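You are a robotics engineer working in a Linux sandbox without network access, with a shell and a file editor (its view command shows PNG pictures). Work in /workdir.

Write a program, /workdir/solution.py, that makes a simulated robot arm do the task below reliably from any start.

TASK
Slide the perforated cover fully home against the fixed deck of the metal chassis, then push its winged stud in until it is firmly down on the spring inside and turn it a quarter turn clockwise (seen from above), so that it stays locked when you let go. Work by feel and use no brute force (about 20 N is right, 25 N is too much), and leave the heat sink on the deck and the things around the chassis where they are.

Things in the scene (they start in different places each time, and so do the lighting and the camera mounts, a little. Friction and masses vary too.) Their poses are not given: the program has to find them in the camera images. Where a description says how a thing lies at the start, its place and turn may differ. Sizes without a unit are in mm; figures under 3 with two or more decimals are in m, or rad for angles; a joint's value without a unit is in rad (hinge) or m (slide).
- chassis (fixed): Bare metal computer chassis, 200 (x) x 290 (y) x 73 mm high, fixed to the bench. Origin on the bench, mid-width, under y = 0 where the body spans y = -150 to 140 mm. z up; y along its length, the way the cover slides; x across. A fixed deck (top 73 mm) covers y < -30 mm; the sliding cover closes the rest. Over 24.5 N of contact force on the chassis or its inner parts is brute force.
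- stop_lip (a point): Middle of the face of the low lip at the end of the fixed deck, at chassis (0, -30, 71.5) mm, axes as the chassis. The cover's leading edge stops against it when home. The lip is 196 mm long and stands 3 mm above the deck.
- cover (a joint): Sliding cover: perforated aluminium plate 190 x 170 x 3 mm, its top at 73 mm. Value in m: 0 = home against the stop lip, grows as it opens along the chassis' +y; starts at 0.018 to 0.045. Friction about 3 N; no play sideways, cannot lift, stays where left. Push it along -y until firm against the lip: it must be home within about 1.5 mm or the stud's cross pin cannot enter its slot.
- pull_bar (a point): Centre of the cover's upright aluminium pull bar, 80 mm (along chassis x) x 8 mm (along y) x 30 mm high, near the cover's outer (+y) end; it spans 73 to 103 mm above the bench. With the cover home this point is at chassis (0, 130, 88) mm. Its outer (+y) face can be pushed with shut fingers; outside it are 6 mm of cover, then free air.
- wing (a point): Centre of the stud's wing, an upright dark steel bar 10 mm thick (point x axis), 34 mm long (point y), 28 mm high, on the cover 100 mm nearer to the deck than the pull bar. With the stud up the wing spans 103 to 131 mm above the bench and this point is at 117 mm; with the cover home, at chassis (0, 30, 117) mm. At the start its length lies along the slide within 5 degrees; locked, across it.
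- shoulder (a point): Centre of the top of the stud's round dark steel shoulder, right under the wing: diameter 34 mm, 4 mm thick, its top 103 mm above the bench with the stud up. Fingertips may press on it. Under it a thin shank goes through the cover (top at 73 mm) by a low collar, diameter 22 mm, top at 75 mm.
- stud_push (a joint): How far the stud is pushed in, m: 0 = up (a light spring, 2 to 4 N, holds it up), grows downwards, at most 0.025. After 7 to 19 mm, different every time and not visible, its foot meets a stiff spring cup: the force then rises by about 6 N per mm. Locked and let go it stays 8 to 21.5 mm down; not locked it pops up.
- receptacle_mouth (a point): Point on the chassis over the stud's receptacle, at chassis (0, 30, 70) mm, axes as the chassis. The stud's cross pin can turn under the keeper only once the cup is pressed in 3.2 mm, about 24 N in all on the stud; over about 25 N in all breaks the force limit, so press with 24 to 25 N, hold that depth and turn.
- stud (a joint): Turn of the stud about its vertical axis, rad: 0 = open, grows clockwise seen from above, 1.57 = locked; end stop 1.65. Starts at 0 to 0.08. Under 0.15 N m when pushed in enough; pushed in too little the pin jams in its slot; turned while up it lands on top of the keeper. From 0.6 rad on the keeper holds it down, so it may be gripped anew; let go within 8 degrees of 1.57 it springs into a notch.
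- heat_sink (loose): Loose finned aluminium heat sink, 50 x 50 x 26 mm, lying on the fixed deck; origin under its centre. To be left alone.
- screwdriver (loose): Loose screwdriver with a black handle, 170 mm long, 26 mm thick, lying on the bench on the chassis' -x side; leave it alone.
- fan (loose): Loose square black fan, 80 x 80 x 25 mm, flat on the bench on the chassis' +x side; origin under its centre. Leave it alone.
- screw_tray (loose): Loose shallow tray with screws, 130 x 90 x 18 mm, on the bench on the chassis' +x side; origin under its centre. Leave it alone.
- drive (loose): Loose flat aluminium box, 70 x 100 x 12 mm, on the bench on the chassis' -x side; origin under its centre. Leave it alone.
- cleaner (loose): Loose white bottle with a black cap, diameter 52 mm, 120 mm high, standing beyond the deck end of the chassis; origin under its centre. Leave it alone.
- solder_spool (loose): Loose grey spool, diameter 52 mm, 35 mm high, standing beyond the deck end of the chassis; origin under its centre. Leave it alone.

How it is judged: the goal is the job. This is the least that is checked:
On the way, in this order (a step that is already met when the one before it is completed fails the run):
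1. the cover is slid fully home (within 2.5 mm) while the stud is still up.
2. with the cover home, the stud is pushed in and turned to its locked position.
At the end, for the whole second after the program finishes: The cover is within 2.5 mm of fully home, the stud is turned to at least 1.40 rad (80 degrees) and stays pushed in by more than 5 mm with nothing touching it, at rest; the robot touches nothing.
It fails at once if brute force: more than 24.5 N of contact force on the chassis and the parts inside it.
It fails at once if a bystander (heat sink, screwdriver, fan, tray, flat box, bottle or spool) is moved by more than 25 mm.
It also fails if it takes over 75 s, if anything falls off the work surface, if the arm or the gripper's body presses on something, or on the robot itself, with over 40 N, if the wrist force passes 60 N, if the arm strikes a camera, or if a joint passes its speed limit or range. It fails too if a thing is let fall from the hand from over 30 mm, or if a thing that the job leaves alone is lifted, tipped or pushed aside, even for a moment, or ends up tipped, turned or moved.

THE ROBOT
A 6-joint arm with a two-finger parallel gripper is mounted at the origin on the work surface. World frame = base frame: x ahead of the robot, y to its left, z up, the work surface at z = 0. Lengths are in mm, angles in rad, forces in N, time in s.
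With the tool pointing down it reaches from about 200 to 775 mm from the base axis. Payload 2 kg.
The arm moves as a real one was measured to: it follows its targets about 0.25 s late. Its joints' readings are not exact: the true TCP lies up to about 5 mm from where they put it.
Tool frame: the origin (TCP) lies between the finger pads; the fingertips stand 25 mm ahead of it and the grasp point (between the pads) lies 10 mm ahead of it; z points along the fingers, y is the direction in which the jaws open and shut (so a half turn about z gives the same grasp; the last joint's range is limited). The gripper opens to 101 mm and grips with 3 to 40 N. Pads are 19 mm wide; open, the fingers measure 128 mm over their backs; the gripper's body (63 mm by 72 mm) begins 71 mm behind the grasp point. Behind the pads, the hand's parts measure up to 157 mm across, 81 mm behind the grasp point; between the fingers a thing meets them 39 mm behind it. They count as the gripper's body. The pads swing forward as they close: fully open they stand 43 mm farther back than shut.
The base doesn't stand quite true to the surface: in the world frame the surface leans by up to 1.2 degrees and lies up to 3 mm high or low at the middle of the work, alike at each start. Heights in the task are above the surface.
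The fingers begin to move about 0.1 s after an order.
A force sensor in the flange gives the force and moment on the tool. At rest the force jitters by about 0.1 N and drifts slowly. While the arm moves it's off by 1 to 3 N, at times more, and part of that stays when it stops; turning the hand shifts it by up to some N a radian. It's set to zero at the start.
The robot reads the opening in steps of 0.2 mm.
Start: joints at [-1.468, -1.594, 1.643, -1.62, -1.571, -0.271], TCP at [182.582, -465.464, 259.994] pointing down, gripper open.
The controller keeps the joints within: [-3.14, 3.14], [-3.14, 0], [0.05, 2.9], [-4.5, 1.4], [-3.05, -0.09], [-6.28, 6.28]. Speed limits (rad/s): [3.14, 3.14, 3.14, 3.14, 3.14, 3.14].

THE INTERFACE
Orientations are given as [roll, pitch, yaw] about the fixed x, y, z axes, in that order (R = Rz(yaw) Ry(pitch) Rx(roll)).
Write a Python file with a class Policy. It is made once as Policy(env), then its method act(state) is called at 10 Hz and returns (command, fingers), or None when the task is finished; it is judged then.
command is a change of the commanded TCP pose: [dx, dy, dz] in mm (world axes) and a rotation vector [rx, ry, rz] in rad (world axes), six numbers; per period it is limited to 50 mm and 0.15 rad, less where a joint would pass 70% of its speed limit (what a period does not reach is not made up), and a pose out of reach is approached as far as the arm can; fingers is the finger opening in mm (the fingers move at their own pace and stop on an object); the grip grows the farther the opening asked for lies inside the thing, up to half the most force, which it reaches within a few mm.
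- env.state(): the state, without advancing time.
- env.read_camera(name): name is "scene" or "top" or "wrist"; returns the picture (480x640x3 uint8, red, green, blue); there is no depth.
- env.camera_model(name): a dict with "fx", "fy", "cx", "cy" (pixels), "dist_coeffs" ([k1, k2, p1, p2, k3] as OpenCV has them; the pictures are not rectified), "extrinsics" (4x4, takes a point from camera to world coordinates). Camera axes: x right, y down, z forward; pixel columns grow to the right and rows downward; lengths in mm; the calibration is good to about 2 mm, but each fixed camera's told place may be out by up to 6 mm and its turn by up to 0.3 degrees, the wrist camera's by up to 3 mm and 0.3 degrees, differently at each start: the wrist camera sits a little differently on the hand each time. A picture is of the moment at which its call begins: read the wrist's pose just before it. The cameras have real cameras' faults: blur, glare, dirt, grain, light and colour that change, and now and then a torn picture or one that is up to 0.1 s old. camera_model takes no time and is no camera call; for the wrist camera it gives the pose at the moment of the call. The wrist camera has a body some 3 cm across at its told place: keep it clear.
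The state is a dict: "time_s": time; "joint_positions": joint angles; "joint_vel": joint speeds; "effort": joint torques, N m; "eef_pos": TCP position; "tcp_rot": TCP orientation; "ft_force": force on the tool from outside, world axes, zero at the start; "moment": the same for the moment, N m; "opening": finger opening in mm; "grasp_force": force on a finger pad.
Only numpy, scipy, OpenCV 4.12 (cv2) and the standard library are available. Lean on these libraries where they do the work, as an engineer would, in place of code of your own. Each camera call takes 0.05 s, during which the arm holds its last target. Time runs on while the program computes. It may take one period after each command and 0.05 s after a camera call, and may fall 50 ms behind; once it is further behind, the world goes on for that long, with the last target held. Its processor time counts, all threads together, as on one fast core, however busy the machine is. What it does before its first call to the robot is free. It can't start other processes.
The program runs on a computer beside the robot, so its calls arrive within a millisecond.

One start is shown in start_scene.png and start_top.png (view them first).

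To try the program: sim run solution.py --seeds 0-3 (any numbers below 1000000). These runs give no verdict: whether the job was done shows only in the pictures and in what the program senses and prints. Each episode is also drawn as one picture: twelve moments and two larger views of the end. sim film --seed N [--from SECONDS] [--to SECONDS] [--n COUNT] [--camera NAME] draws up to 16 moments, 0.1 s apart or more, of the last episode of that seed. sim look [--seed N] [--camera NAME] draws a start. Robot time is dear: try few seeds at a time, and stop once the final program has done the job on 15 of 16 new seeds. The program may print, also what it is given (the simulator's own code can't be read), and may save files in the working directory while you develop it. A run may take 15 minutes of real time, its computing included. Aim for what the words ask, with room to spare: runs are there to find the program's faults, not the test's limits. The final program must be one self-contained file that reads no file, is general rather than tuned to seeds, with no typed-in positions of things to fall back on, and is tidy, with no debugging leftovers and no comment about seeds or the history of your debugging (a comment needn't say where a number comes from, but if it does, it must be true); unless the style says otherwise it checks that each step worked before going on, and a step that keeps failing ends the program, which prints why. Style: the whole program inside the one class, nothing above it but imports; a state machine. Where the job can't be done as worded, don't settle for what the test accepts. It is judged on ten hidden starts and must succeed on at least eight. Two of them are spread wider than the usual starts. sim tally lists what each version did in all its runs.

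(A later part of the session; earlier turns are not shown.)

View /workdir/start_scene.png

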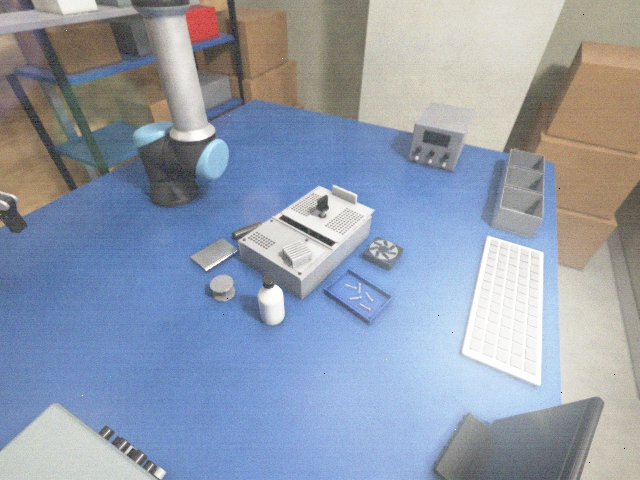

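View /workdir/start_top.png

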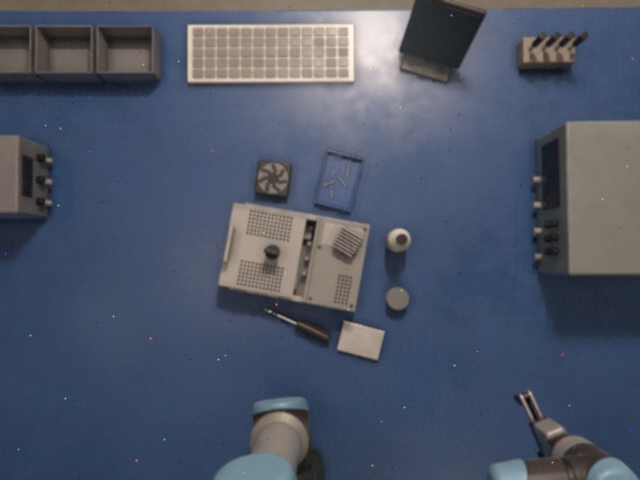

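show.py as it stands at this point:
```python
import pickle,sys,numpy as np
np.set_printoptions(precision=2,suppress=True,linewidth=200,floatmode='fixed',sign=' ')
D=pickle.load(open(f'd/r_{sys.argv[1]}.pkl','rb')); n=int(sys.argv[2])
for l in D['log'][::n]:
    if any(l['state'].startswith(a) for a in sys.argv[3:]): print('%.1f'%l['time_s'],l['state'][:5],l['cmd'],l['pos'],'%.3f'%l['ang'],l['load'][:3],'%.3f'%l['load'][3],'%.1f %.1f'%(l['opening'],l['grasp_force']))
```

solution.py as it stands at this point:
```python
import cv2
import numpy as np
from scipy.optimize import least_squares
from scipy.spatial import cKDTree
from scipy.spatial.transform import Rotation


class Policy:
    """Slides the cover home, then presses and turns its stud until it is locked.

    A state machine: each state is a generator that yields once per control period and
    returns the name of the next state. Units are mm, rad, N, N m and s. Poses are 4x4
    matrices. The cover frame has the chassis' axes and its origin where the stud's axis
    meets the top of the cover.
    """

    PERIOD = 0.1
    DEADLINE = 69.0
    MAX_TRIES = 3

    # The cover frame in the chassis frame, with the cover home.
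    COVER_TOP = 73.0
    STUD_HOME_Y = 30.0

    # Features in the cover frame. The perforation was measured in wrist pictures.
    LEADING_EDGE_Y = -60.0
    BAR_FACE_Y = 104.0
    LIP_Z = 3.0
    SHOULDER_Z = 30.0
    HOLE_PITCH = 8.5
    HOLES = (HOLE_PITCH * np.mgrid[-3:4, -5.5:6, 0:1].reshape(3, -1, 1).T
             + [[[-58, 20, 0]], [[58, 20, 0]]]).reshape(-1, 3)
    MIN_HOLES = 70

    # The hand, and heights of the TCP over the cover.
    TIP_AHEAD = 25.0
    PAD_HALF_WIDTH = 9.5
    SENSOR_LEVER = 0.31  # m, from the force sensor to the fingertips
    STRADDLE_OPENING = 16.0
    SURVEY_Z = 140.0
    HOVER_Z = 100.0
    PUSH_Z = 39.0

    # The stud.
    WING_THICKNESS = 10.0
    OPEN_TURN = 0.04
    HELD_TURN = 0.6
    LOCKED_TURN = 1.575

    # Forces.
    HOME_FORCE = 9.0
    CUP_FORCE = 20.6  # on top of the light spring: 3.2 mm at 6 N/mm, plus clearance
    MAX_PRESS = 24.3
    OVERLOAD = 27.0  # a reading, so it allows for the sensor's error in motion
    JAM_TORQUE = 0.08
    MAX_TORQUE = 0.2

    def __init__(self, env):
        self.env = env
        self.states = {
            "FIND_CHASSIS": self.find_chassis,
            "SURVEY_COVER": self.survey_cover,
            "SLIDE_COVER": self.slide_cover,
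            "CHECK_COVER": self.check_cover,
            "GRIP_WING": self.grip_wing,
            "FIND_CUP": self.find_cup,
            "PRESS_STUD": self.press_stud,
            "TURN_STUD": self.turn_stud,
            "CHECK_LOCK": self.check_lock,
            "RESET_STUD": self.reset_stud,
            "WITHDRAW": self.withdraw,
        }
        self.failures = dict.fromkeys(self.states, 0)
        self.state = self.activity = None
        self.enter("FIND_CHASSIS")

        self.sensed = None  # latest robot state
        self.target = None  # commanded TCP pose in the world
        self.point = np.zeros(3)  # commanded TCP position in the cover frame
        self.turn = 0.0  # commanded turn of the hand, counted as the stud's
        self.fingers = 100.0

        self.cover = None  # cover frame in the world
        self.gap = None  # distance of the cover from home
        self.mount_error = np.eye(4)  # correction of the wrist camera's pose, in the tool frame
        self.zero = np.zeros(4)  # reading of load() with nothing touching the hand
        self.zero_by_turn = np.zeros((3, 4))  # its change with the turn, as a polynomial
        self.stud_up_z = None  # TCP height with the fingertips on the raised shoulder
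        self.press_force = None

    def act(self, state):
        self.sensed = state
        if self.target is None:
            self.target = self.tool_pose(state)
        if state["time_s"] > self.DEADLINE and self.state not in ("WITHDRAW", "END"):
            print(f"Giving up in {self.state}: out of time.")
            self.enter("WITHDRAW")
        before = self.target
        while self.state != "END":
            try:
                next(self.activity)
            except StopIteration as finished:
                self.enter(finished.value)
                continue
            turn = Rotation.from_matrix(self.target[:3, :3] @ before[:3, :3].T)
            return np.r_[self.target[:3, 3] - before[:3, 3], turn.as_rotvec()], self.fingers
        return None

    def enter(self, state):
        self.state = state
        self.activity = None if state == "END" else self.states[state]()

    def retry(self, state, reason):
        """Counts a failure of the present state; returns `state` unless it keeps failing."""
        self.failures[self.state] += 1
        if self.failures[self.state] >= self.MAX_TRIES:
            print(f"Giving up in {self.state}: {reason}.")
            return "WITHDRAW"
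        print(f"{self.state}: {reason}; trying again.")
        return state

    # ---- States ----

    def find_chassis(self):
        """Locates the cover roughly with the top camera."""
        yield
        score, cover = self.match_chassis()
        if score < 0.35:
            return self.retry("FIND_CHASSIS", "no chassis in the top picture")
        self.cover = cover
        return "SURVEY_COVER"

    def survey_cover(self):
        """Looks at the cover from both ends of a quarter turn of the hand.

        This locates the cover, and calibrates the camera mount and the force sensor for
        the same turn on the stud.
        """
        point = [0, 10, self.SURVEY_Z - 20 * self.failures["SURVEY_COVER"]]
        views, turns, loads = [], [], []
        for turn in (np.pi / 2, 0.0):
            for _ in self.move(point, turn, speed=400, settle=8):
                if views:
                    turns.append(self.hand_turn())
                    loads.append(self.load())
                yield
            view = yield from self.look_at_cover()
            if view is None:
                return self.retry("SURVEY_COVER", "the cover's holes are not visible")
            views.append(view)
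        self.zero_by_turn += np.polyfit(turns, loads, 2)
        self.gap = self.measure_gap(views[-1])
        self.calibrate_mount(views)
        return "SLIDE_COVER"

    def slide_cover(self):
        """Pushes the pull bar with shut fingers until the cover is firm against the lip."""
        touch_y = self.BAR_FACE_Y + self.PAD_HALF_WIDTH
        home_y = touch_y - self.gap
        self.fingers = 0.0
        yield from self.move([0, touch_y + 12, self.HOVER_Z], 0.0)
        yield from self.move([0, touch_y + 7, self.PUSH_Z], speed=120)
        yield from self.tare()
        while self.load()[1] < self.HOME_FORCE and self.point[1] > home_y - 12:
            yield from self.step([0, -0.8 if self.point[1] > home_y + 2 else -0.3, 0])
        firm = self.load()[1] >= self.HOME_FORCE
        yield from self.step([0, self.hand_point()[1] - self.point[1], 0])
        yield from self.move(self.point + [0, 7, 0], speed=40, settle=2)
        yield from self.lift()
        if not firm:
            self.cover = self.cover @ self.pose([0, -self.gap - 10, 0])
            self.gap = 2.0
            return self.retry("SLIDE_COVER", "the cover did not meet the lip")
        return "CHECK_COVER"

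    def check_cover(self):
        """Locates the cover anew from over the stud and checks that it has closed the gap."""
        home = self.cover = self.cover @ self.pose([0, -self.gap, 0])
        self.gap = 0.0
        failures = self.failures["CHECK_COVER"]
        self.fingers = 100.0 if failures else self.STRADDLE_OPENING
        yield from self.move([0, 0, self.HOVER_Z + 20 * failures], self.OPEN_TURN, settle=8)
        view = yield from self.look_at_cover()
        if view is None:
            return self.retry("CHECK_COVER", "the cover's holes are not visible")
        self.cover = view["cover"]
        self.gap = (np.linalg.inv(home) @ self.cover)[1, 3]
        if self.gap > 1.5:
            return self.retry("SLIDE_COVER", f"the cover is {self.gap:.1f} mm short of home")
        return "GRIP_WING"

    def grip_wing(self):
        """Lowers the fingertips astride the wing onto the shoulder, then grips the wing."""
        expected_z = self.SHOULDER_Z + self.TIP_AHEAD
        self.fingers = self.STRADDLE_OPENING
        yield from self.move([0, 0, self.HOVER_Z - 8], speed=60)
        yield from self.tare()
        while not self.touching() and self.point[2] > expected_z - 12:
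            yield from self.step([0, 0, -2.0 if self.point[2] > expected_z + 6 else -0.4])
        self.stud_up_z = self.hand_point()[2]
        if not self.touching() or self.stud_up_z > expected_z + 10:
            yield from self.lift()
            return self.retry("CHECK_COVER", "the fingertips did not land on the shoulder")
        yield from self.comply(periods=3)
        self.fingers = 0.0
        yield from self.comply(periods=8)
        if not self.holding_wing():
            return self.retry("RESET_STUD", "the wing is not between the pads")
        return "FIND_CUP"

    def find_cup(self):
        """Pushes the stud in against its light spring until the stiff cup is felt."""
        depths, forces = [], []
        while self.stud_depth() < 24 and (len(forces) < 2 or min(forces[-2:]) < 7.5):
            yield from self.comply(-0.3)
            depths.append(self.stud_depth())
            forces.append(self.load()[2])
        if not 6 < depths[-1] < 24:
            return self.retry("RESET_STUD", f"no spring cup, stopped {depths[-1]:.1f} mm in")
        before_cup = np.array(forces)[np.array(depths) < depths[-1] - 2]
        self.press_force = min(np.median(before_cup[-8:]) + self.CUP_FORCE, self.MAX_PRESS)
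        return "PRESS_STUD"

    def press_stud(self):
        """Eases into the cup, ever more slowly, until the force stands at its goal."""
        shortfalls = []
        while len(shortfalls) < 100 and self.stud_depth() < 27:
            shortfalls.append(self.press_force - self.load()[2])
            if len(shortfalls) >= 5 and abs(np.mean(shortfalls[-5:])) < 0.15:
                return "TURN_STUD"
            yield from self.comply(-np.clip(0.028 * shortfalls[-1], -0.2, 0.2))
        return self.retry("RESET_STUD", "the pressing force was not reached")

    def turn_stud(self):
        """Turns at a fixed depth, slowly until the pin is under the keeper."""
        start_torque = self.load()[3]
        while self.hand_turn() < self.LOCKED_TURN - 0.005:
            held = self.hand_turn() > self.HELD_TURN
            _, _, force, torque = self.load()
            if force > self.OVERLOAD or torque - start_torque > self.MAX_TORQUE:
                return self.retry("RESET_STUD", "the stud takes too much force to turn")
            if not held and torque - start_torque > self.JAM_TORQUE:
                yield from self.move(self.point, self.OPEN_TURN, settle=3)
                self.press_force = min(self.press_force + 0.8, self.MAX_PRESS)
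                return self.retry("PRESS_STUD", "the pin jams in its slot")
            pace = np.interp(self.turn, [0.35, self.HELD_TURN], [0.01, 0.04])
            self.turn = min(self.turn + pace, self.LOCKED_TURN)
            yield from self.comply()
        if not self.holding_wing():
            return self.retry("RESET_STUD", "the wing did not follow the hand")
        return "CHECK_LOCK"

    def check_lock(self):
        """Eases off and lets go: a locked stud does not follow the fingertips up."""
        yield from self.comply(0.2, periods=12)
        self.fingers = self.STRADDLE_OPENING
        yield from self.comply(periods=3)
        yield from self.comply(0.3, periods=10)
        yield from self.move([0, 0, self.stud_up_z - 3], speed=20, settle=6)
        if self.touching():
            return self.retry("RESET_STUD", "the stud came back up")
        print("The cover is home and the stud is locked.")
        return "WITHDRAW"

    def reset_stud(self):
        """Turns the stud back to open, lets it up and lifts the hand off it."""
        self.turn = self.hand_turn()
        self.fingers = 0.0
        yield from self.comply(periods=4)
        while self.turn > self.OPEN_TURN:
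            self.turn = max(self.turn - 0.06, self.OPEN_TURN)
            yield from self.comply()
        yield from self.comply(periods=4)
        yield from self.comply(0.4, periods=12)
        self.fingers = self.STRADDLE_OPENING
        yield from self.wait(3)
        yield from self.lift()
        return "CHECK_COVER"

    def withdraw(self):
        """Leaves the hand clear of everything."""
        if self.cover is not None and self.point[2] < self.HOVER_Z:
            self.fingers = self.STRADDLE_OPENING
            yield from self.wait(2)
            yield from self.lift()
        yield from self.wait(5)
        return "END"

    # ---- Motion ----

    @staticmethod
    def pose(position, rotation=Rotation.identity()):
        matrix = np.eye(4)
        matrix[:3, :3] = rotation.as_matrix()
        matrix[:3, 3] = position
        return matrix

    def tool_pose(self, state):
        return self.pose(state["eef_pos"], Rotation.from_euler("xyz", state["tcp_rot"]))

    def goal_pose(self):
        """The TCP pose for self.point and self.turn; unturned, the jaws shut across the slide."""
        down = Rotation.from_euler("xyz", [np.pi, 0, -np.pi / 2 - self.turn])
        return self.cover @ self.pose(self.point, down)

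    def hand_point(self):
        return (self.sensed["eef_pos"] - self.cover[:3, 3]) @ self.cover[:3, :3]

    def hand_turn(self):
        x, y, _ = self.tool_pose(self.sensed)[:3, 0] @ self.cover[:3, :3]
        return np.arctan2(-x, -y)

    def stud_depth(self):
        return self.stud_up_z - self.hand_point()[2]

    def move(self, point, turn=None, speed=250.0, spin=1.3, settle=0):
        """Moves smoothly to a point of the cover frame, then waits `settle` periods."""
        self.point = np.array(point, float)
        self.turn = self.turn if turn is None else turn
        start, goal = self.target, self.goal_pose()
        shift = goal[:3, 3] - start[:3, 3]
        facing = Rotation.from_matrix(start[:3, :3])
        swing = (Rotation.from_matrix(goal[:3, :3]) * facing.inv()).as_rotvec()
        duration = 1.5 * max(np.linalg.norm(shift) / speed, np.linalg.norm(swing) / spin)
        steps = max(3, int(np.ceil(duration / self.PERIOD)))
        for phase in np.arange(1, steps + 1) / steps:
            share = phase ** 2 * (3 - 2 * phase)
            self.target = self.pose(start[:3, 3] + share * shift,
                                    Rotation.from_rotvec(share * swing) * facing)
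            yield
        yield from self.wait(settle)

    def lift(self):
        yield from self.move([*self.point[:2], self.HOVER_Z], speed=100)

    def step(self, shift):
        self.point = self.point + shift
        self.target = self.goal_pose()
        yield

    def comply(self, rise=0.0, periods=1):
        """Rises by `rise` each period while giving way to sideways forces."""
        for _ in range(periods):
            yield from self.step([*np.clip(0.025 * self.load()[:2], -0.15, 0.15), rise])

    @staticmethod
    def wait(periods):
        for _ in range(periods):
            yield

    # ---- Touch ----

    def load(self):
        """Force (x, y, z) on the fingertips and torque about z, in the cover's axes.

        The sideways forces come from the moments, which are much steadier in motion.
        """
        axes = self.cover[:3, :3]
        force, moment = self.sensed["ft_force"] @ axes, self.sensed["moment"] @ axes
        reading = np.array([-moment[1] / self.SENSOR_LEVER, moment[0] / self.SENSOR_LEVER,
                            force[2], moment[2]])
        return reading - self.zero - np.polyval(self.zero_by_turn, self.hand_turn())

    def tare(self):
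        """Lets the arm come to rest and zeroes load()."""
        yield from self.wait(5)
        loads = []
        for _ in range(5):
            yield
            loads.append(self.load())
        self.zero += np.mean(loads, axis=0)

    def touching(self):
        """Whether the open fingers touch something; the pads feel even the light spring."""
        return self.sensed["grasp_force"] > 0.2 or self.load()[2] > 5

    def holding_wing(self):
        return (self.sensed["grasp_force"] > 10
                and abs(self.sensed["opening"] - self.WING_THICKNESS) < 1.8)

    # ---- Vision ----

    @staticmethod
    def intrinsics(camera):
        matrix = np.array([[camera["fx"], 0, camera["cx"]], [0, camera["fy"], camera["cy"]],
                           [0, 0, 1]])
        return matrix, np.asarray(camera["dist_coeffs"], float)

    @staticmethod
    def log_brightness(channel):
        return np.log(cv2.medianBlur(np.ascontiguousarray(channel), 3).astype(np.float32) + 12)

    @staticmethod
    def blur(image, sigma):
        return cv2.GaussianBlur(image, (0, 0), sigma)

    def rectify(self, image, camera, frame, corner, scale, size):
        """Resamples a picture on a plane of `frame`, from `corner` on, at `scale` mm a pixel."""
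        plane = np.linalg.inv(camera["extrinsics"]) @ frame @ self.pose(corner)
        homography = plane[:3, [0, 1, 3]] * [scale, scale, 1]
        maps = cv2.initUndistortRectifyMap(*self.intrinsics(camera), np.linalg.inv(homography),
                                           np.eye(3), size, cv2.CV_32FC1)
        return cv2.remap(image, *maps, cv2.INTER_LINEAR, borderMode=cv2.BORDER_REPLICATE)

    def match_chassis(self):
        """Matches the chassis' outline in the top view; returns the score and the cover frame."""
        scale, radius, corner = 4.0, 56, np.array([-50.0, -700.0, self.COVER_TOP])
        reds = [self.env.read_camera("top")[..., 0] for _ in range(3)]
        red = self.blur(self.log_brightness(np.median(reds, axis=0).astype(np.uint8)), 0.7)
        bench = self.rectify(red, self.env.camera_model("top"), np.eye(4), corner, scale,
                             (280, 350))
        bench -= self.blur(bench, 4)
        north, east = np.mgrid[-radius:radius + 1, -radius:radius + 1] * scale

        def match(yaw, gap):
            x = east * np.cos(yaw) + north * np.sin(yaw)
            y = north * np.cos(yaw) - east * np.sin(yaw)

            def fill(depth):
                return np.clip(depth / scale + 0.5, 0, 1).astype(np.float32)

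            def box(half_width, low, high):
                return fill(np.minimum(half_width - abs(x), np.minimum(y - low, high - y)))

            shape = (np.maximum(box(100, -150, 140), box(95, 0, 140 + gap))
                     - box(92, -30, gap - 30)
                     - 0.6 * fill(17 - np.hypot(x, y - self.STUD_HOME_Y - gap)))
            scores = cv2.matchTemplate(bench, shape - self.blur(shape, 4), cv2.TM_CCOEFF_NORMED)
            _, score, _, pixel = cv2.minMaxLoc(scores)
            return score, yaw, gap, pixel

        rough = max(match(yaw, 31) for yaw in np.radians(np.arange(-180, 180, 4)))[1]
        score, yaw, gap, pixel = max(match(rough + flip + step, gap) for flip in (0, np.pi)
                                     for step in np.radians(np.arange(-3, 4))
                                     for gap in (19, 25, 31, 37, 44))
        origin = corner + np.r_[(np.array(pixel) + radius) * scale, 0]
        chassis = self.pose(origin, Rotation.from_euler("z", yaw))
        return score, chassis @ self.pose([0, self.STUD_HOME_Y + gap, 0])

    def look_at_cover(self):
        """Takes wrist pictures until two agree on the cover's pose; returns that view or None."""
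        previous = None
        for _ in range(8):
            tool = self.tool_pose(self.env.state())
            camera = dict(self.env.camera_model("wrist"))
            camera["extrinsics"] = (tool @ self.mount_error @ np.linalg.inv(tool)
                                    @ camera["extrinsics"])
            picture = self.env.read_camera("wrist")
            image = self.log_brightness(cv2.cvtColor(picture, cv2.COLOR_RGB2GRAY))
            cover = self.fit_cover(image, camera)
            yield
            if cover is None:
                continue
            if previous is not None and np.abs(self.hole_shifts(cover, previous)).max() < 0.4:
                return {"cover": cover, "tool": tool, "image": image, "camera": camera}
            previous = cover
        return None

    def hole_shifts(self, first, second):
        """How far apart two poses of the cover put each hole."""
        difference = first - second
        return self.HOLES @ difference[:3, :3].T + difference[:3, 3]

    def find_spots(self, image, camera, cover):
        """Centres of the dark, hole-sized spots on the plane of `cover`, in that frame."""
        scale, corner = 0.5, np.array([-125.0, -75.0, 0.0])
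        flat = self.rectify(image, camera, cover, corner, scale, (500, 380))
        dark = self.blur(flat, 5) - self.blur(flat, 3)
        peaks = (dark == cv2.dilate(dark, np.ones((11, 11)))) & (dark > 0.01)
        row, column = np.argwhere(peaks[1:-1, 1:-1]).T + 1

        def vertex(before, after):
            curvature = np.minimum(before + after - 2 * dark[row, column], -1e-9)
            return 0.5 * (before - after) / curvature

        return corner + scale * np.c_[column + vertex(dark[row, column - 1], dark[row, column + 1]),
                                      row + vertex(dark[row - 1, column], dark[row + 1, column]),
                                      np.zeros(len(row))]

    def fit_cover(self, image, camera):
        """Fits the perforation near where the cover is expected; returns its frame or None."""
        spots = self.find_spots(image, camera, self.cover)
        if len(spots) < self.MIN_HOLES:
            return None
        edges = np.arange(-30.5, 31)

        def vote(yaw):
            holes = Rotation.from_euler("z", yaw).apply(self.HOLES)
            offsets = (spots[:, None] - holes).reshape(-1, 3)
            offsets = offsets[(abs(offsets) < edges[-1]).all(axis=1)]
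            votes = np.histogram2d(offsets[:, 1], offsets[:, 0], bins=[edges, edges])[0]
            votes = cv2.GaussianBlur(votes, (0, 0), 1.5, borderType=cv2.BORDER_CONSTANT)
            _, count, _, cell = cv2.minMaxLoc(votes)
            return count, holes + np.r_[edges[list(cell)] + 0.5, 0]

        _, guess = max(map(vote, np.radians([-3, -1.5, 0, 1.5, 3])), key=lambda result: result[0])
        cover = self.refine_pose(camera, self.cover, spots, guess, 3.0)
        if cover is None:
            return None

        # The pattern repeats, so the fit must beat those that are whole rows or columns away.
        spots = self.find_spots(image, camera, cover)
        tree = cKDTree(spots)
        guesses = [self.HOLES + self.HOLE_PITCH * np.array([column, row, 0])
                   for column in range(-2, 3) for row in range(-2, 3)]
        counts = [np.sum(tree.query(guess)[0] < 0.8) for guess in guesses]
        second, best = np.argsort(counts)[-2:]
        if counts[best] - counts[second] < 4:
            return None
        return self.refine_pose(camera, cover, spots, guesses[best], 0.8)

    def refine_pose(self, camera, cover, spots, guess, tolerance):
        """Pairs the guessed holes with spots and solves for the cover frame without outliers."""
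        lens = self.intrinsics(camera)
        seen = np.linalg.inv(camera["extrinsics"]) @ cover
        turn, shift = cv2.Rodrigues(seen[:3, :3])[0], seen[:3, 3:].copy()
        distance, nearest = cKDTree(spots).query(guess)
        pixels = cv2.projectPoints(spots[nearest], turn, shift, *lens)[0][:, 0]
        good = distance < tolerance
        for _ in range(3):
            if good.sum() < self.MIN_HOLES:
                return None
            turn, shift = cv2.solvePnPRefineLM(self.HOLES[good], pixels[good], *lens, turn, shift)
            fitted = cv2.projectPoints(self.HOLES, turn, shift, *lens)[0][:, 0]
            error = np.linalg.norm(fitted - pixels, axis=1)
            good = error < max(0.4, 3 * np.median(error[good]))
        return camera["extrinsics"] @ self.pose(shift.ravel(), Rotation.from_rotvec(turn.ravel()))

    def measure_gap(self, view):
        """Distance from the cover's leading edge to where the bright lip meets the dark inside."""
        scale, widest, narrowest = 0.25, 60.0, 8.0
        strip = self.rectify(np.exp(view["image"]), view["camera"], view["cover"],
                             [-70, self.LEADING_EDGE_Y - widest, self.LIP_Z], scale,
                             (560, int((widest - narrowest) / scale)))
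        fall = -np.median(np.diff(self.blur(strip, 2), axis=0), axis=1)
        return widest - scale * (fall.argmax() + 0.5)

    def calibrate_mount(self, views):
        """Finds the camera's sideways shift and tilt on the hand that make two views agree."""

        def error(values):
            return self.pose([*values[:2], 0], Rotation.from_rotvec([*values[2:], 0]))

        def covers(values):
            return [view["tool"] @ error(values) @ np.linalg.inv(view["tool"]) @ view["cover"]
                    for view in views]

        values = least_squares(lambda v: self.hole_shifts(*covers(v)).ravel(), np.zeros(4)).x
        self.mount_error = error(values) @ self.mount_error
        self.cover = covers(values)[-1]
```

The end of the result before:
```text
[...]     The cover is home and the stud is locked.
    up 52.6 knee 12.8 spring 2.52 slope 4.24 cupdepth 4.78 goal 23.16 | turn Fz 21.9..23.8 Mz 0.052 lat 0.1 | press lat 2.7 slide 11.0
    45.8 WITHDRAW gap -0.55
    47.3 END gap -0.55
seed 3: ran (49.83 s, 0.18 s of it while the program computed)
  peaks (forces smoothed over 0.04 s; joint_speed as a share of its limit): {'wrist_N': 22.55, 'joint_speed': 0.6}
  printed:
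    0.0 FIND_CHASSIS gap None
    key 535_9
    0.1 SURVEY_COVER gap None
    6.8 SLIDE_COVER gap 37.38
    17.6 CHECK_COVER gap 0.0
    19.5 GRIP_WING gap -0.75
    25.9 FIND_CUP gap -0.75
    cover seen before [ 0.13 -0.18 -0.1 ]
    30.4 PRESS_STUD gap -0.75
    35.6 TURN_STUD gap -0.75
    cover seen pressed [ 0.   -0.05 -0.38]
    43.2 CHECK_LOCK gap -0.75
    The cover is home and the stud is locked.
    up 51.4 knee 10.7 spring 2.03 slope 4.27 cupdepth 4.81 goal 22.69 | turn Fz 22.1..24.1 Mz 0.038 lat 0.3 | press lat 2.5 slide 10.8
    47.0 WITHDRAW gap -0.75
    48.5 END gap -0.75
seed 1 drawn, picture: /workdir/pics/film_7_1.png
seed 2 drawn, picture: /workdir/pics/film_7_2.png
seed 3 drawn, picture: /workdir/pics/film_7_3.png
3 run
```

```bash
cd /workdir; cat solution.py wrap.txt > dev.py; cat >> dev.py <<'E'
Policy.CUP_FORCE=17.4; Policy.MAX_TRIES=7
E
sim run dev.py --seeds 1-2; python3 show.py 588_69 1 TURN PRESS | sed -n 42,150p
```

```text
seed 1: ran (50.48 s, 0.23 s of it while the program computed)
  peaks (forces smoothed over 0.04 s; joint_speed as a share of its limit): {'wrist_N': 19.3, 'joint_speed': 0.58}
  printed:
    0.0 FIND_CHASSIS gap None
    key 601_199
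    0.1 SURVEY_COVER gap None
    7.6 SLIDE_COVER gap 31.88
    17.8 CHECK_COVER gap 0.0
    19.7 GRIP_WING gap -1.18
    25.9 FIND_CUP gap -1.18
    31.6 PRESS_STUD gap -1.18
    36.3 TURN_STUD gap -1.18
    43.6 CHECK_LOCK gap -1.18
    The cover is home and the stud is locked.
    up 52.2 knee 15.3 spring 2.60 slope 4.43 cupdepth 3.93 goal 20.00 | turn Fz 19.2..21.1 Mz 0.033 lat 0.4 | press lat 2.6 slide 11.4
    47.7 WITHDRAW gap -1.18
    49.2 END gap -1.18
seed 2: ran (48.06 s, 0.41 s of it while the program computed)
  peaks (forces smoothed over 0.04 s; joint_speed as a share of its limit): {'wrist_N': 19.49, 'joint_speed': 0.67}
  printed:
    0.0 FIND_CHASSIS gap None
    key 588_69
    0.1 SURVEY_COVER gap None
    7.4 SLIDE_COVER gap 25.12
    16.6 CHECK_COVER gap 0.0
    18.5 GRIP_WING gap -0.54
    24.6 FIND_CUP gap -0.54
    29.5 PRESS_STUD gap -0.54
    34.1 TURN_STUD gap -0.54
    41.4 CHECK_LOCK gap -0.54
    The cover is home and the stud is locked.
    up 52.6 knee 12.8 spring 2.41 slope 4.15 cupdepth 4.11 goal 19.81 | turn Fz 18.8..20.7 Mz 0.043 lat 0.1 | press lat 2.7 slide 11.0
    45.3 WITHDRAW gap -0.54
    46.8 END gap -0.54
seed 1 drawn, picture: /workdir/pics/film_9_1.png
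seed 2 drawn, picture: /workdir/pics/film_9_2.png
2 run
33.6 PRESS [-1.46 -0.07 33.79] [-0.23 -0.03 35.67] 0.040 [-0.16  0.09 19.55] -0.000 9.3 23.4
33.7 PRESS [-1.46 -0.07 33.78] [-0.23 -0.03 35.68] 0.040 [-0.13  0.06 19.68] -0.000 9.3 23.4
33.8 PRESS [-1.46 -0.07 33.78] [-0.22 -0.07 35.67] 0.040 [-0.12  0.06 19.68] 0.003 9.3 23.4
33.9 PRESS [-1.47 -0.07 33.78] [-0.22 -0.05 35.69] 0.040 [-0.11  0.08 19.72] 0.001 9.3 23.4
34.0 PRESS [-1.47 -0.06 33.77] [-0.20 -0.06 35.71] 0.040 [-0.09  0.10 19.64] -0.001 9.3 23.4
34.1 TURN_ [-1.47 -0.06 33.77] [-0.24 -0.03 35.65] 0.040 [-0.10  0.10 19.73] 0.002 9.3 23.4
34.2 TURN_ [-1.47 -0.06 33.77] [-0.23 -0.03 35.68] 0.040 [-0.09  0.07 19.41] 0.006 9.3 23.4
34.3 TURN_ [-1.47 -0.06 33.77] [-0.23 -0.06 35.66] 0.043 [-0.09  0.07 19.71] 0.029 9.3 23.4
34.4 TURN_ [-1.48 -0.06 33.77] [-0.23 -0.02 35.66] 0.049 [-0.08  0.06 19.74] 0.030 9.3 23.4
34.5 TURN_ [-1.48 -0.05 33.77] [-0.26 -0.03 35.62] 0.057 [-0.10  0.04 19.57] 0.027 9.3 23.4
34.6 TURN_ [-1.48 -0.05 33.77] [-0.22 -0.01 35.68] 0.067 [-0.07  0.08 19.40] 0.025 9.3 23.4
34.7 TURN_ [-1.48 -0.05 33.77] [-0.24 -0.03 35.66] 0.076 [-0.05  0.06 19.35] 0.022 9.3 23.4
34.8 TURN_ [-1.48 -0.05 33.77] [-0.25 -0.03 35.64] 0.086 [-0.03  0.07 19.30] 0.025 9.3 23.4
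34.9 TURN_ [-1.48 -0.05 33.77] [-0.26 -0.01 35.64] 0.096 [-0.04  0.07 19.47] 0.033 9.3 23.4
35.0 TURN_ [-1.48 -0.05 33.77] [-0.22 -0.05 35.68] 0.106 [-0.04  0.06 19.35] 0.025 9.3 23.4
35.1 TURN_ [-1.49 -0.04 33.77] [-0.23 -0.02 35.69] 0.116 [-0.04  0.07 19.30] 0.036 9.3 23.4
35.2 TURN_ [-1.49 -0.04 33.77] [-0.23 -0.00 35.69] 0.126 [-0.02  0.06 19.24] 0.034 9.3 23.4
35.3 TURN_ [-1.49 -0.04 33.77] [-0.22 -0.03 35.69] 0.136 [-0.05  0.06 19.64] 0.024 9.3 23.4
35.4 TURN_ [-1.49 -0.04 33.77] [-0.23 -0.04 35.69] 0.146 [-0.04  0.07 19.47] 0.023 9.3 23.4
35.5 TURN_ [-1.49 -0.04 33.77] [-0.25 -0.03 35.65] 0.156 [-0.05  0.08 19.45] 0.029 9.3 23.4
35.6 TURN_ [-1.49 -0.04 33.77] [-0.24  0.00 35.67] 0.166 [-0.03  0.07 19.41] 0.028 9.3 23.4
35.7 TURN_ [-1.49 -0.03 33.77] [-0.26 -0.00 35.67] 0.176 [-0.03  0.06 19.40] 0.030 9.3 23.4
35.8 TURN_ [-1.49 -0.03 33.77] [-0.21 -0.02 35.71] 0.186 [-0.04  0.05 19.10] 0.021 9.3 23.4
35.9 TURN_ [-1.49 -0.03 33.77] [-0.23  0.00 35.71] 0.196 [-0.04  0.06 20.04] 0.024 9.3 23.4
36.0 TURN_ [-1.49 -0.03 33.77] [-0.24  0.01 35.67] 0.206 [-0.02  0.07 19.39] 0.021 9.3 23.4
36.1 TURN_ [-1.49 -0.03 33.77] [-0.23  0.01 35.70] 0.216 [-0.02  0.06 19.73] 0.017 9.3 23.4
36.2 TURN_ [-1.50 -0.03 33.77] [-0.21 -0.02 35.70] 0.226 [-0.02  0.05 19.41] 0.028 9.3 23.4
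36.3 TURN_ [-1.50 -0.03 33.77] [-0.22  0.01 35.72] 0.236 [-0.04  0.06 19.71] 0.026 9.3 23.4
36.4 TURN_ [-1.50 -0.02 33.77] [-0.24  0.01 35.69] 0.246 [-0.01  0.07 19.73] 0.024 9.3 23.4
36.5 TURN_ [-1.50 -0.02 33.77] [-0.25 -0.01 35.65] 0.256 [-0.03  0.09 20.03] 0.026 9.3 23.4
36.6 TURN_ [-1.50 -0.02 33.77] [-0.27  0.01 35.65] 0.266 [-0.02  0.07 19.42] 0.027 9.3 23.4
36.7 TURN_ [-1.50 -0.02 33.77] [-0.22 -0.02 35.68] 0.276 [-0.04  0.07 19.81] 0.032 9.3 23.4
36.8 TURN_ [-1.50 -0.02 33.77] [-0.22  0.02 35.71] 0.286 [-0.03  0.05 19.70] 0.023 9.3 23.4
36.9 TURN_ [-1.50 -0.02 33.77] [-0.25  0.02 35.69] 0.296 [-0.04  0.01 19.53] 0.022 9.3 23.4
37.0 TURN_ [-1.50 -0.02 33.77] [-0.26  0.03 35.65] 0.306 [-0.03  0.02 19.85] 0.024 9.3 23.4
37.1 TURN_ [-1.50 -0.02 33.77] [-0.26  0.00 35.65] 0.316 [-0.03  0.03 19.71] 0.022 9.3 23.4
37.2 TURN_ [-1.50 -0.01 33.77] [-0.22 -0.02 35.70] 0.326 [-0.02  0.01 19.41] 0.020 9.3 23.4
37.3 TURN_ [-1.50 -0.02 33.77] [-0.25 -0.00 35.68] 0.336 [-0.04 -0.01 19.52] 0.016 9.3 23.4
37.4 TURN_ [-1.50 -0.02 33.77] [-0.26  0.00 35.67] 0.346 [-0.05 -0.00 20.24] 0.019 9.3 23.4
37.5 TURN_ [-1.50 -0.02 33.77] [-0.22 -0.02 35.70] 0.356 [-0.02 -0.01 19.73] 0.015 9.3 23.4
37.6 TURN_ [-1.51 -0.02 33.77] [-0.21 -0.00 35.72] 0.367 [-0.05  0.01 20.03] 0.025 9.3 23.4
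37.7 TURN_ [-1.51 -0.02 33.77] [-0.24  0.01 35.73] 0.380 [-0.04  0.01 20.46] 0.027 9.3 23.4
37.8 TURN_ [-1.51 -0.01 33.77] [-0.25 -0.01 35.65] 0.393 [-0.01  0.01 19.65] 0.017 9.3 23.4
37.9 TURN_ [-1.51 -0.01 33.77] [-0.22 -0.04 35.70] 0.409 [-0.05  0.03 20.18] 0.029 9.3 23.4
38.0 TURN_ [-1.51 -0.01 33.77] [-0.22 -0.01 35.71] 0.426 [-0.00  0.01 20.75] 0.031 9.3 23.4
38.1 TURN_ [-1.51 -0.01 33.77] [-0.25  0.01 35.69] 0.445 [  0.01   0.01  19.79] 0.019 9.3 23.4
38.2 TURN_ [-1.51 -0.01 33.77] [-0.28  0.01 35.66] 0.466 [ 0.01 -0.00 19.43] 0.032 9.3 23.4
38.3 TURN_ [-1.51 -0.01 33.77] [-0.26  0.01 35.64] 0.490 [-0.01  0.01 19.89] 0.029 9.3 23.4
38.4 TURN_ [-1.51 -0.01 33.77] [-0.24  0.01 35.69] 0.517 [ 0.01 -0.00 20.14] 0.031 9.3 23.4
38.5 TURN_ [-1.51 -0.01 33.77] [-0.25  0.03 35.68] 0.547 [-0.03  0.03 19.46] 0.030 9.3 23.4
38.6 TURN_ [-1.51 -0.01 33.77] [-0.26 -0.02 35.67] 0.581 [-0.02  0.02 19.70] 0.030 9.3 23.4
38.7 TURN_ [-1.51 -0.01 33.77] [-0.26  0.01 35.70] 0.617 [-0.02  0.00 19.17] 0.027 9.3 23.3
38.8 TURN_ [-1.51 -0.01 33.77] [-0.28  0.02 35.64] 0.655 [-0.02 -0.01 19.20] 0.028 9.3 23.3
38.9 TURN_ [-1.51 -0.01 33.77] [-0.23  0.01 35.70] 0.694 [-0.03  0.01 19.46] 0.030 9.3 23.3
39.0 TURN_ [-1.51 -0.01 33.77] [-0.25  0.01 35.69] 0.734 [-0.02 -0.00 19.51] 0.014 9.3 23.4
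39.1 TURN_ [-1.51 -0.01 33.77] [-0.21 -0.00 35.72] 0.774 [-0.02 -0.02 19.64] 0.030 9.3 23.4
39.2 TURN_ [-1.51 -0.01 33.77] [-0.27  0.04 35.69] 0.814 [-0.02 -0.00 19.25] 0.037 9.3 23.4
39.3 TURN_ [-1.51 -0.01 33.77] [-0.24  0.00 35.69] 0.854 [-0.00 -0.01 19.37] 0.032 9.3 23.4
39.4 TURN_ [-1.51 -0.01 33.77] [-0.25  0.01 35.69] 0.894 [-0.03 -0.01 20.18] 0.034 9.3 23.4
39.5 TURN_ [-1.51 -0.01 33.77] [-0.26  0.00 35.68] 0.934 [-0.00 -0.01 19.07] 0.032 9.3 23.5
39.6 TURN_ [-1.51 -0.01 33.77] [-0.28  0.02 35.66] 0.974 [-0.02 -0.01 19.06] 0.028 9.3 23.5
39.7 TURN_ [-1.51 -0.01 33.77] [-0.25 -0.02 35.68] 1.014 [-0.01  0.01 19.47] 0.034 9.3 23.5
39.8 TURN_ [-1.51 -0.01 33.77] [-0.27  0.03 35.65] 1.054 [-0.00 -0.02 19.27] 0.037 9.3 23.5
39.9 TURN_ [-1.51 -0.01 33.77] [-0.25 -0.01 35.64] 1.094 [-0.01 -0.03 18.77] 0.031 9.3 23.5
40.0 TURN_ [-1.52 -0.01 33.77] [-0.24  0.02 35.69] 1.134 [-0.02  0.02 20.55] 0.038 9.3 23.5
40.1 TURN_ [-1.52 -0.01 33.77] [-0.26 -0.00 35.70] 1.174 [-0.01 -0.01 19.51] 0.031 9.3 23.5
40.2 TURN_ [-1.52 -0.01 33.77] [-0.23  0.01 35.71] 1.214 [-0.03  0.03 19.61] 0.032 9.3 23.5
40.3 TURN_ [-1.52 -0.01 33.77] [-0.27  0.02 35.65] 1.254 [-0.02  0.03 19.89] 0.030 9.3 23.5
40.4 TURN_ [-1.52 -0.01 33.77] [-0.27  0.01 35.67] 1.294 [ 0.00 -0.01 19.00] 0.034 9.3 23.6
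40.5 TURN_ [-1.52 -0.01 33.77] [-0.26  0.01 35.69] 1.334 [-0.01 -0.03 19.14] 0.042 9.3 23.6
40.6 TURN_ [-1.52 -0.01 33.77] [-0.27 -0.01 35.66] 1.374 [-0.01 -0.00 19.33] 0.043 9.3 23.6
40.7 TURN_ [-1.52 -0.01 33.77] [-0.26 -0.02 35.69] 1.414 [-0.00 -0.02 18.86] 0.034 9.3 23.6
40.8 TURN_ [-1.52 -0.01 33.77] [-0.24  0.01 35.68] 1.454 [-0.03  0.01 19.75] 0.040 9.3 23.6
40.9 TURN_ [-1.52 -0.01 33.77] [-0.25 -0.00 35.69] 1.493 [  0.01   0.01  19.55] 0.043 9.3 23.6
41.0 TURN_ [-1.52 -0.01 33.77] [-0.29 -0.02 35.66] 1.528 [-0.03 -0.01 18.91] 0.025 9.3 23.6
41.1 TURN_ [-1.52 -0.01 33.77] [-0.24 -0.01 35.73] 1.551 [-0.03 -0.00 19.07] 0.032 9.3 23.6
41.2 TURN_ [-1.52 -0.01 33.77] [-0.28 -0.01 35.66] 1.564 [-0.04  0.00 19.54] 0.035 9.3 23.6
41.3 TURN_ [-1.52 -0.01 33.77] [-0.27 -0.02 35.66] 1.570 [  0.01   0.03  19.68] 0.032 9.3 23.6
```

```bash
cd /workdir; python3 - <<'E'
s=open('solution.py').read()
for a,b in [("CUP_FORCE = 20.6  # on top of the light spring: 3.2 mm at 6 N/mm, plus clearance","CUP_FORCE = 18.0  # on top of the light spring, so about 20 N in all\n    EXTRA_PRESS = 1.3  # added each time the pin jams"),("MAX_PRESS = 24.3","MAX_PRESS = 23.3"),("OVERLOAD = 27.0","OVERLOAD = 25.5"),("self.press_force + 0.8","self.press_force + self.EXTRA_PRESS")]:
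    assert a in s; s=s.replace(a,b)
open('solution.py','w').write(s)
E
cat solution.py wrap.txt > dev.py; cat >> dev.py <<'E'
Policy.CUP_FORCE=12.5; Policy.MAX_TRIES=7
E
sim run dev.py --seeds 2; python3 show.py 588_69 1 TURN | head -130
```

```text
seed 2: ran (46.96 s, 0.41 s of it while the program computed)
  peaks (forces smoothed over 0.04 s; joint_speed as a share of its limit): {'wrist_N': 14.84, 'joint_speed': 0.67}
  printed:
    0.0 FIND_CHASSIS gap None
    key 588_69
    0.1 SURVEY_COVER gap None
    7.4 SLIDE_COVER gap 25.12
    16.6 CHECK_COVER gap 0.0
    18.5 GRIP_WING gap -0.54
    24.6 FIND_CUP gap -0.54
    29.5 PRESS_STUD gap -0.54
    33.1 TURN_STUD gap -0.54
    40.4 CHECK_LOCK gap -0.54
    The cover is home and the stud is locked.
    up 52.6 knee 12.7 spring 2.41 slope 3.95 cupdepth 3.11 goal 14.91 | turn Fz 10.4..15.4 Mz 0.068 lat 1.5 | press lat 4.1 slide 11.0
    44.2 WITHDRAW gap -0.54
    45.7 END gap -0.54
seed 2 drawn, picture: /workdir/pics/film_10_2.png
1 run
33.1 TURN_ [-1.01 -0.05 35.38] [-0.10 -0.03 36.79] 0.040 [-0.13  0.08 14.92] 0.005 9.3 22.5
33.2 TURN_ [-1.02 -0.05 35.38] [-0.10 -0.04 36.78] 0.040 [-0.13  0.06 14.70] 0.005 9.3 22.5
33.3 TURN_ [-1.02 -0.04 35.38] [-0.11 -0.04 36.78] 0.043 [-0.14  0.05 14.97] 0.039 9.3 22.4
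33.4 TURN_ [-1.02 -0.04 35.38] [-0.10 -0.03 36.81] 0.049 [-0.13  0.06 14.60] 0.025 9.3 22.4
33.5 TURN_ [-1.03 -0.04 35.38] [-0.10 -0.03 36.80] 0.058 [-0.08  0.05 14.68] 0.031 9.3 22.4
33.6 TURN_ [-1.03 -0.04 35.38] [-0.13 -0.01 36.77] 0.067 [-0.08  0.06 14.65] 0.025 9.3 22.4
33.7 TURN_ [-1.03 -0.04 35.38] [-0.13 -0.01 36.78] 0.076 [-0.06  0.04 14.95] 0.030 9.3 22.4
33.8 TURN_ [-1.03 -0.04 35.38] [-0.12 -0.05 36.77] 0.086 [-0.08  0.05 14.95] 0.031 9.3 22.4
33.9 TURN_ [-1.03 -0.04 35.38] [-0.12 -0.02 36.80] 0.096 [-0.06  0.07 14.67] 0.031 9.3 22.4
34.0 TURN_ [-1.03 -0.03 35.38] [-0.09 -0.04 36.82] 0.106 [-0.03  0.08 14.35] 0.028 9.3 22.4
34.1 TURN_ [-1.04 -0.03 35.38] [-0.14 -0.01 36.76] 0.116 [-0.06  0.07 14.83] 0.025 9.3 22.4
34.2 TURN_ [-1.04 -0.03 35.38] [-0.12 -0.02 36.80] 0.126 [-0.02  0.05 14.18] 0.028 9.3 22.4
34.3 TURN_ [-1.04 -0.03 35.38] [-0.12 -0.03 36.78] 0.136 [-0.02  0.06 14.46] 0.028 9.3 22.4
34.4 TURN_ [-1.04 -0.03 35.38] [-0.12 -0.00 36.78] 0.146 [-0.02  0.06 14.69] 0.029 9.3 22.4
34.5 TURN_ [-1.04 -0.03 35.38] [-0.15 -0.00 36.74] 0.156 [-0.06  0.04 14.51] 0.026 9.3 22.4
34.6 TURN_ [-1.04 -0.02 35.38] [-0.11  0.01 36.80] 0.166 [-0.03  0.08 14.37] 0.024 9.3 22.4
34.7 TURN_ [-1.04 -0.02 35.38] [-0.13 -0.01 36.78] 0.176 [-0.02  0.05 14.31] 0.022 9.3 22.4
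34.8 TURN_ [-1.04 -0.02 35.38] [-0.14 -0.01 36.76] 0.186 [-0.01  0.06 14.27] 0.024 9.3 22.4
34.9 TURN_ [-1.04 -0.02 35.38] [-0.15  0.00 36.76] 0.196 [-0.03  0.06 14.44] 0.033 9.3 22.4
35.0 TURN_ [-1.04 -0.02 35.38] [-0.12 -0.03 36.79] 0.206 [-0.03  0.05 14.36] 0.025 9.3 22.4
35.1 TURN_ [-1.04 -0.02 35.38] [-0.11 -0.01 36.81] 0.216 [-0.03  0.06 14.27] 0.035 9.3 22.4
35.2 TURN_ [-1.04 -0.02 35.38] [-0.12  0.01 36.81] 0.226 [-0.01  0.05 14.21] 0.034 9.3 22.4
35.3 TURN_ [-1.04 -0.01 35.38] [-0.10 -0.01 36.81] 0.236 [-0.04  0.06 14.66] 0.023 9.3 22.4
35.4 TURN_ [-1.04 -0.01 35.38] [-0.11 -0.02 36.80] 0.246 [-0.04  0.06 14.49] 0.023 9.3 22.4
35.5 TURN_ [-1.05 -0.01 35.38] [-0.13 -0.01 36.77] 0.256 [-0.04  0.07 14.44] 0.029 9.3 22.4
35.6 TURN_ [-1.05 -0.01 35.38] [-0.13  0.02 36.79] 0.266 [-0.03  0.06 14.40] 0.028 9.3 22.4
35.7 TURN_ [-1.05 -0.01 35.38] [-0.15  0.02 36.79] 0.276 [-0.03  0.05 14.42] 0.030 9.3 22.4
35.8 TURN_ [-1.05 -0.01 35.38] [-0.10 -0.01 36.84] 0.286 [-0.04  0.04 14.12] 0.024 9.3 22.4
35.9 TURN_ [-1.05 -0.01 35.38] [-0.12  0.01 36.83] 0.296 [-0.03  0.05 15.00] 0.029 9.3 22.4
36.0 TURN_ [-1.05 -0.00 35.38] [-0.12  0.02 36.79] 0.306 [-0.02  0.05 14.42] 0.028 9.3 22.4
36.1 TURN_ [-1.05 -0.00 35.38] [-0.12  0.01 36.81] 0.316 [-0.02  0.05 14.71] 0.027 9.3 22.4
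36.2 TURN_ [-1.04 -0.00 35.38] [-0.11 -0.01 36.79] 0.326 [  0.36   0.05  13.60] 0.031 9.3 22.3
36.3 TURN_ [-1.03 -0.00 35.38] [-0.11  0.02 36.78] 0.336 [  0.41   0.07  13.77] 0.030 9.3 22.2
36.4 TURN_ [-1.02  0.00 35.38] [-0.13  0.01 36.75] 0.346 [  0.49   0.08  13.63] 0.032 9.3 22.2
36.5 TURN_ [-1.01  0.00 35.38] [-0.14 -0.01 36.69] 0.356 [  0.51   0.10  13.76] 0.037 9.3 22.2
36.6 TURN_ [-0.99  0.01 35.38] [-0.16  0.01 36.68] 0.367 [  0.55   0.08  12.97] 0.040 9.3 22.2
36.7 TURN_ [-0.98  0.01 35.38] [-0.10 -0.01 36.70] 0.380 [  0.57   0.08  13.22] 0.045 9.3 22.1
36.8 TURN_ [-0.96  0.01 35.38] [-0.10  0.03 36.70] 0.393 [  0.61   0.07  12.80] 0.038 9.3 22.1
36.9 TURN_ [-0.95  0.01 35.38] [-0.13  0.03 36.66] 0.409 [  0.62   0.03  12.45] 0.039 9.3 22.0
37.0 TURN_ [-0.93  0.01 35.38] [-0.14  0.04 36.61] 0.426 [  0.65   0.04  12.59] 0.045 9.3 22.0
37.1 TURN_ [-0.91  0.01 35.38] [-0.13  0.01 36.59] 0.445 [  0.67   0.06  12.15] 0.043 9.3 22.0
37.2 TURN_ [-0.90  0.01 35.38] [-0.10 -0.01 36.61] 0.466 [  0.71   0.04  11.48] 0.045 9.3 21.9
37.3 TURN_ [-0.88  0.01 35.38] [-0.12  0.00 36.58] 0.490 [  0.71   0.01  11.53] 0.041 9.3 21.9
37.4 TURN_ [-0.86  0.01 35.38] [-0.12  0.01 36.55] 0.517 [  0.72   0.03  12.08] 0.048 9.3 21.9
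37.5 TURN_ [-0.84  0.02 35.38] [-0.08 -0.01 36.56] 0.547 [  0.74   0.02  11.13] 0.049 9.3 21.8
37.6 TURN_ [-0.82  0.02 35.38] [-0.07  0.01 36.54] 0.581 [  0.71   0.04  11.38] 0.060 9.3 21.8
37.7 TURN_ [-0.81  0.02 35.38] [-0.08  0.02 36.53] 0.617 [  0.71   0.04  11.66] 0.059 9.3 21.8
37.8 TURN_ [-0.79  0.02 35.38] [-0.10  0.01 36.44] 0.655 [  0.69   0.03  10.47] 0.051 9.3 21.8
37.9 TURN_ [-0.77  0.02 35.38] [-0.06 -0.03 36.47] 0.694 [  0.59   0.05  11.17] 0.063 9.3 21.8
38.0 TURN_ [-0.76  0.02 35.38] [-0.04  0.00 36.49] 0.734 [  0.55   0.02  11.90] 0.066 9.3 21.8
38.1 TURN_ [-0.75  0.02 35.38] [-0.08  0.02 36.45] 0.774 [  0.45   0.00  10.83] 0.049 9.3 21.8
38.2 TURN_ [-0.74  0.02 35.38] [-0.10  0.02 36.41] 0.814 [ 0.37 -0.01 10.42] 0.068 9.3 21.8
38.3 TURN_ [-0.73  0.02 35.38] [-0.08  0.02 36.40] 0.854 [  0.25   0.01  11.03] 0.062 9.3 21.8
38.4 TURN_ [-0.73  0.02 35.38] [-0.05  0.03 36.45] 0.894 [ 0.18 -0.02 11.29] 0.066 9.3 21.8
38.5 TURN_ [-0.73  0.02 35.38] [-0.05  0.04 36.44] 0.934 [  0.07   0.01  10.51] 0.060 9.3 21.9
38.6 TURN_ [-0.73  0.02 35.38] [-0.05 -0.01 36.43] 0.974 [-0.00 -0.01 10.90] 0.061 9.3 21.9
38.7 TURN_ [-0.73  0.02 35.38] [-0.05  0.03 36.46] 1.014 [-0.10 -0.04 10.49] 0.061 9.3 21.9
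38.8 TURN_ [-0.74  0.02 35.38] [-0.07  0.03 36.41] 1.054 [-0.18 -0.05 10.67] 0.062 9.3 22.0
38.9 TURN_ [-0.74  0.02 35.38] [-0.02  0.01 36.49] 1.094 [-0.27 -0.04 11.15] 0.059 9.3 22.0
39.0 TURN_ [-0.75  0.01 35.38] [-0.04  0.03 36.48] 1.134 [-0.33 -0.05 11.41] 0.044 9.3 22.1
39.1 TURN_ [-0.76  0.01 35.38] [  0.00   0.01  36.53] 1.174 [-0.43 -0.09 11.76] 0.056 9.3 22.2
39.2 TURN_ [-0.77  0.01 35.38] [-0.05  0.05 36.52] 1.214 [-0.55 -0.07 11.70] 0.061 9.3 22.2
39.3 TURN_ [-0.79  0.01 35.38] [-0.02  0.01 36.54] 1.254 [-0.68 -0.10 12.19] 0.053 9.3 22.3
39.4 TURN_ [-0.81  0.01 35.38] [-0.02  0.02 36.59] 1.294 [-0.88 -0.10 13.56] 0.049 9.3 22.5
39.5 TURN_ [-0.84  0.00 35.38] [-0.03  0.01 36.62] 1.334 [-1.09 -0.12 13.12] 0.043 9.3 22.7
39.6 TURN_ [-0.88 -0.00 35.38] [-0.05  0.02 36.66] 1.374 [-1.47 -0.14 14.31] 0.026 9.3 23.0
39.7 TURN_ [-0.91 -0.00 35.38] [-0.02 -0.01 36.74] 1.414 [-1.40 -0.14 14.58] 0.034 9.3 23.0
39.8 TURN_ [-0.94 -0.01 35.38] [-0.05  0.04 36.72] 1.454 [-1.23 -0.15 14.33] 0.040 9.3 23.0
39.9 TURN_ [-0.97 -0.01 35.38] [-0.05 -0.00 36.71] 1.493 [-1.07 -0.15 13.76] 0.036 9.3 23.0
40.0 TURN_ [-0.99 -0.01 35.38] [-0.04  0.01 36.77] 1.528 [-0.86 -0.08 15.37] 0.039 9.3 23.0
40.1 TURN_ [-1.01 -0.02 35.38] [-0.07 -0.01 36.78] 1.551 [-0.69 -0.09 14.36] 0.032 9.3 23.0
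40.2 TURN_ [-1.02 -0.02 35.38] [-0.06  0.00 36.81] 1.564 [-0.53 -0.05 14.43] 0.030 9.3 23.0
40.3 TURN_ [-1.03 -0.02 35.38] [-0.10  0.00 36.76] 1.570 [-0.40 -0.02 14.69] 0.026 9.3 23.0
```

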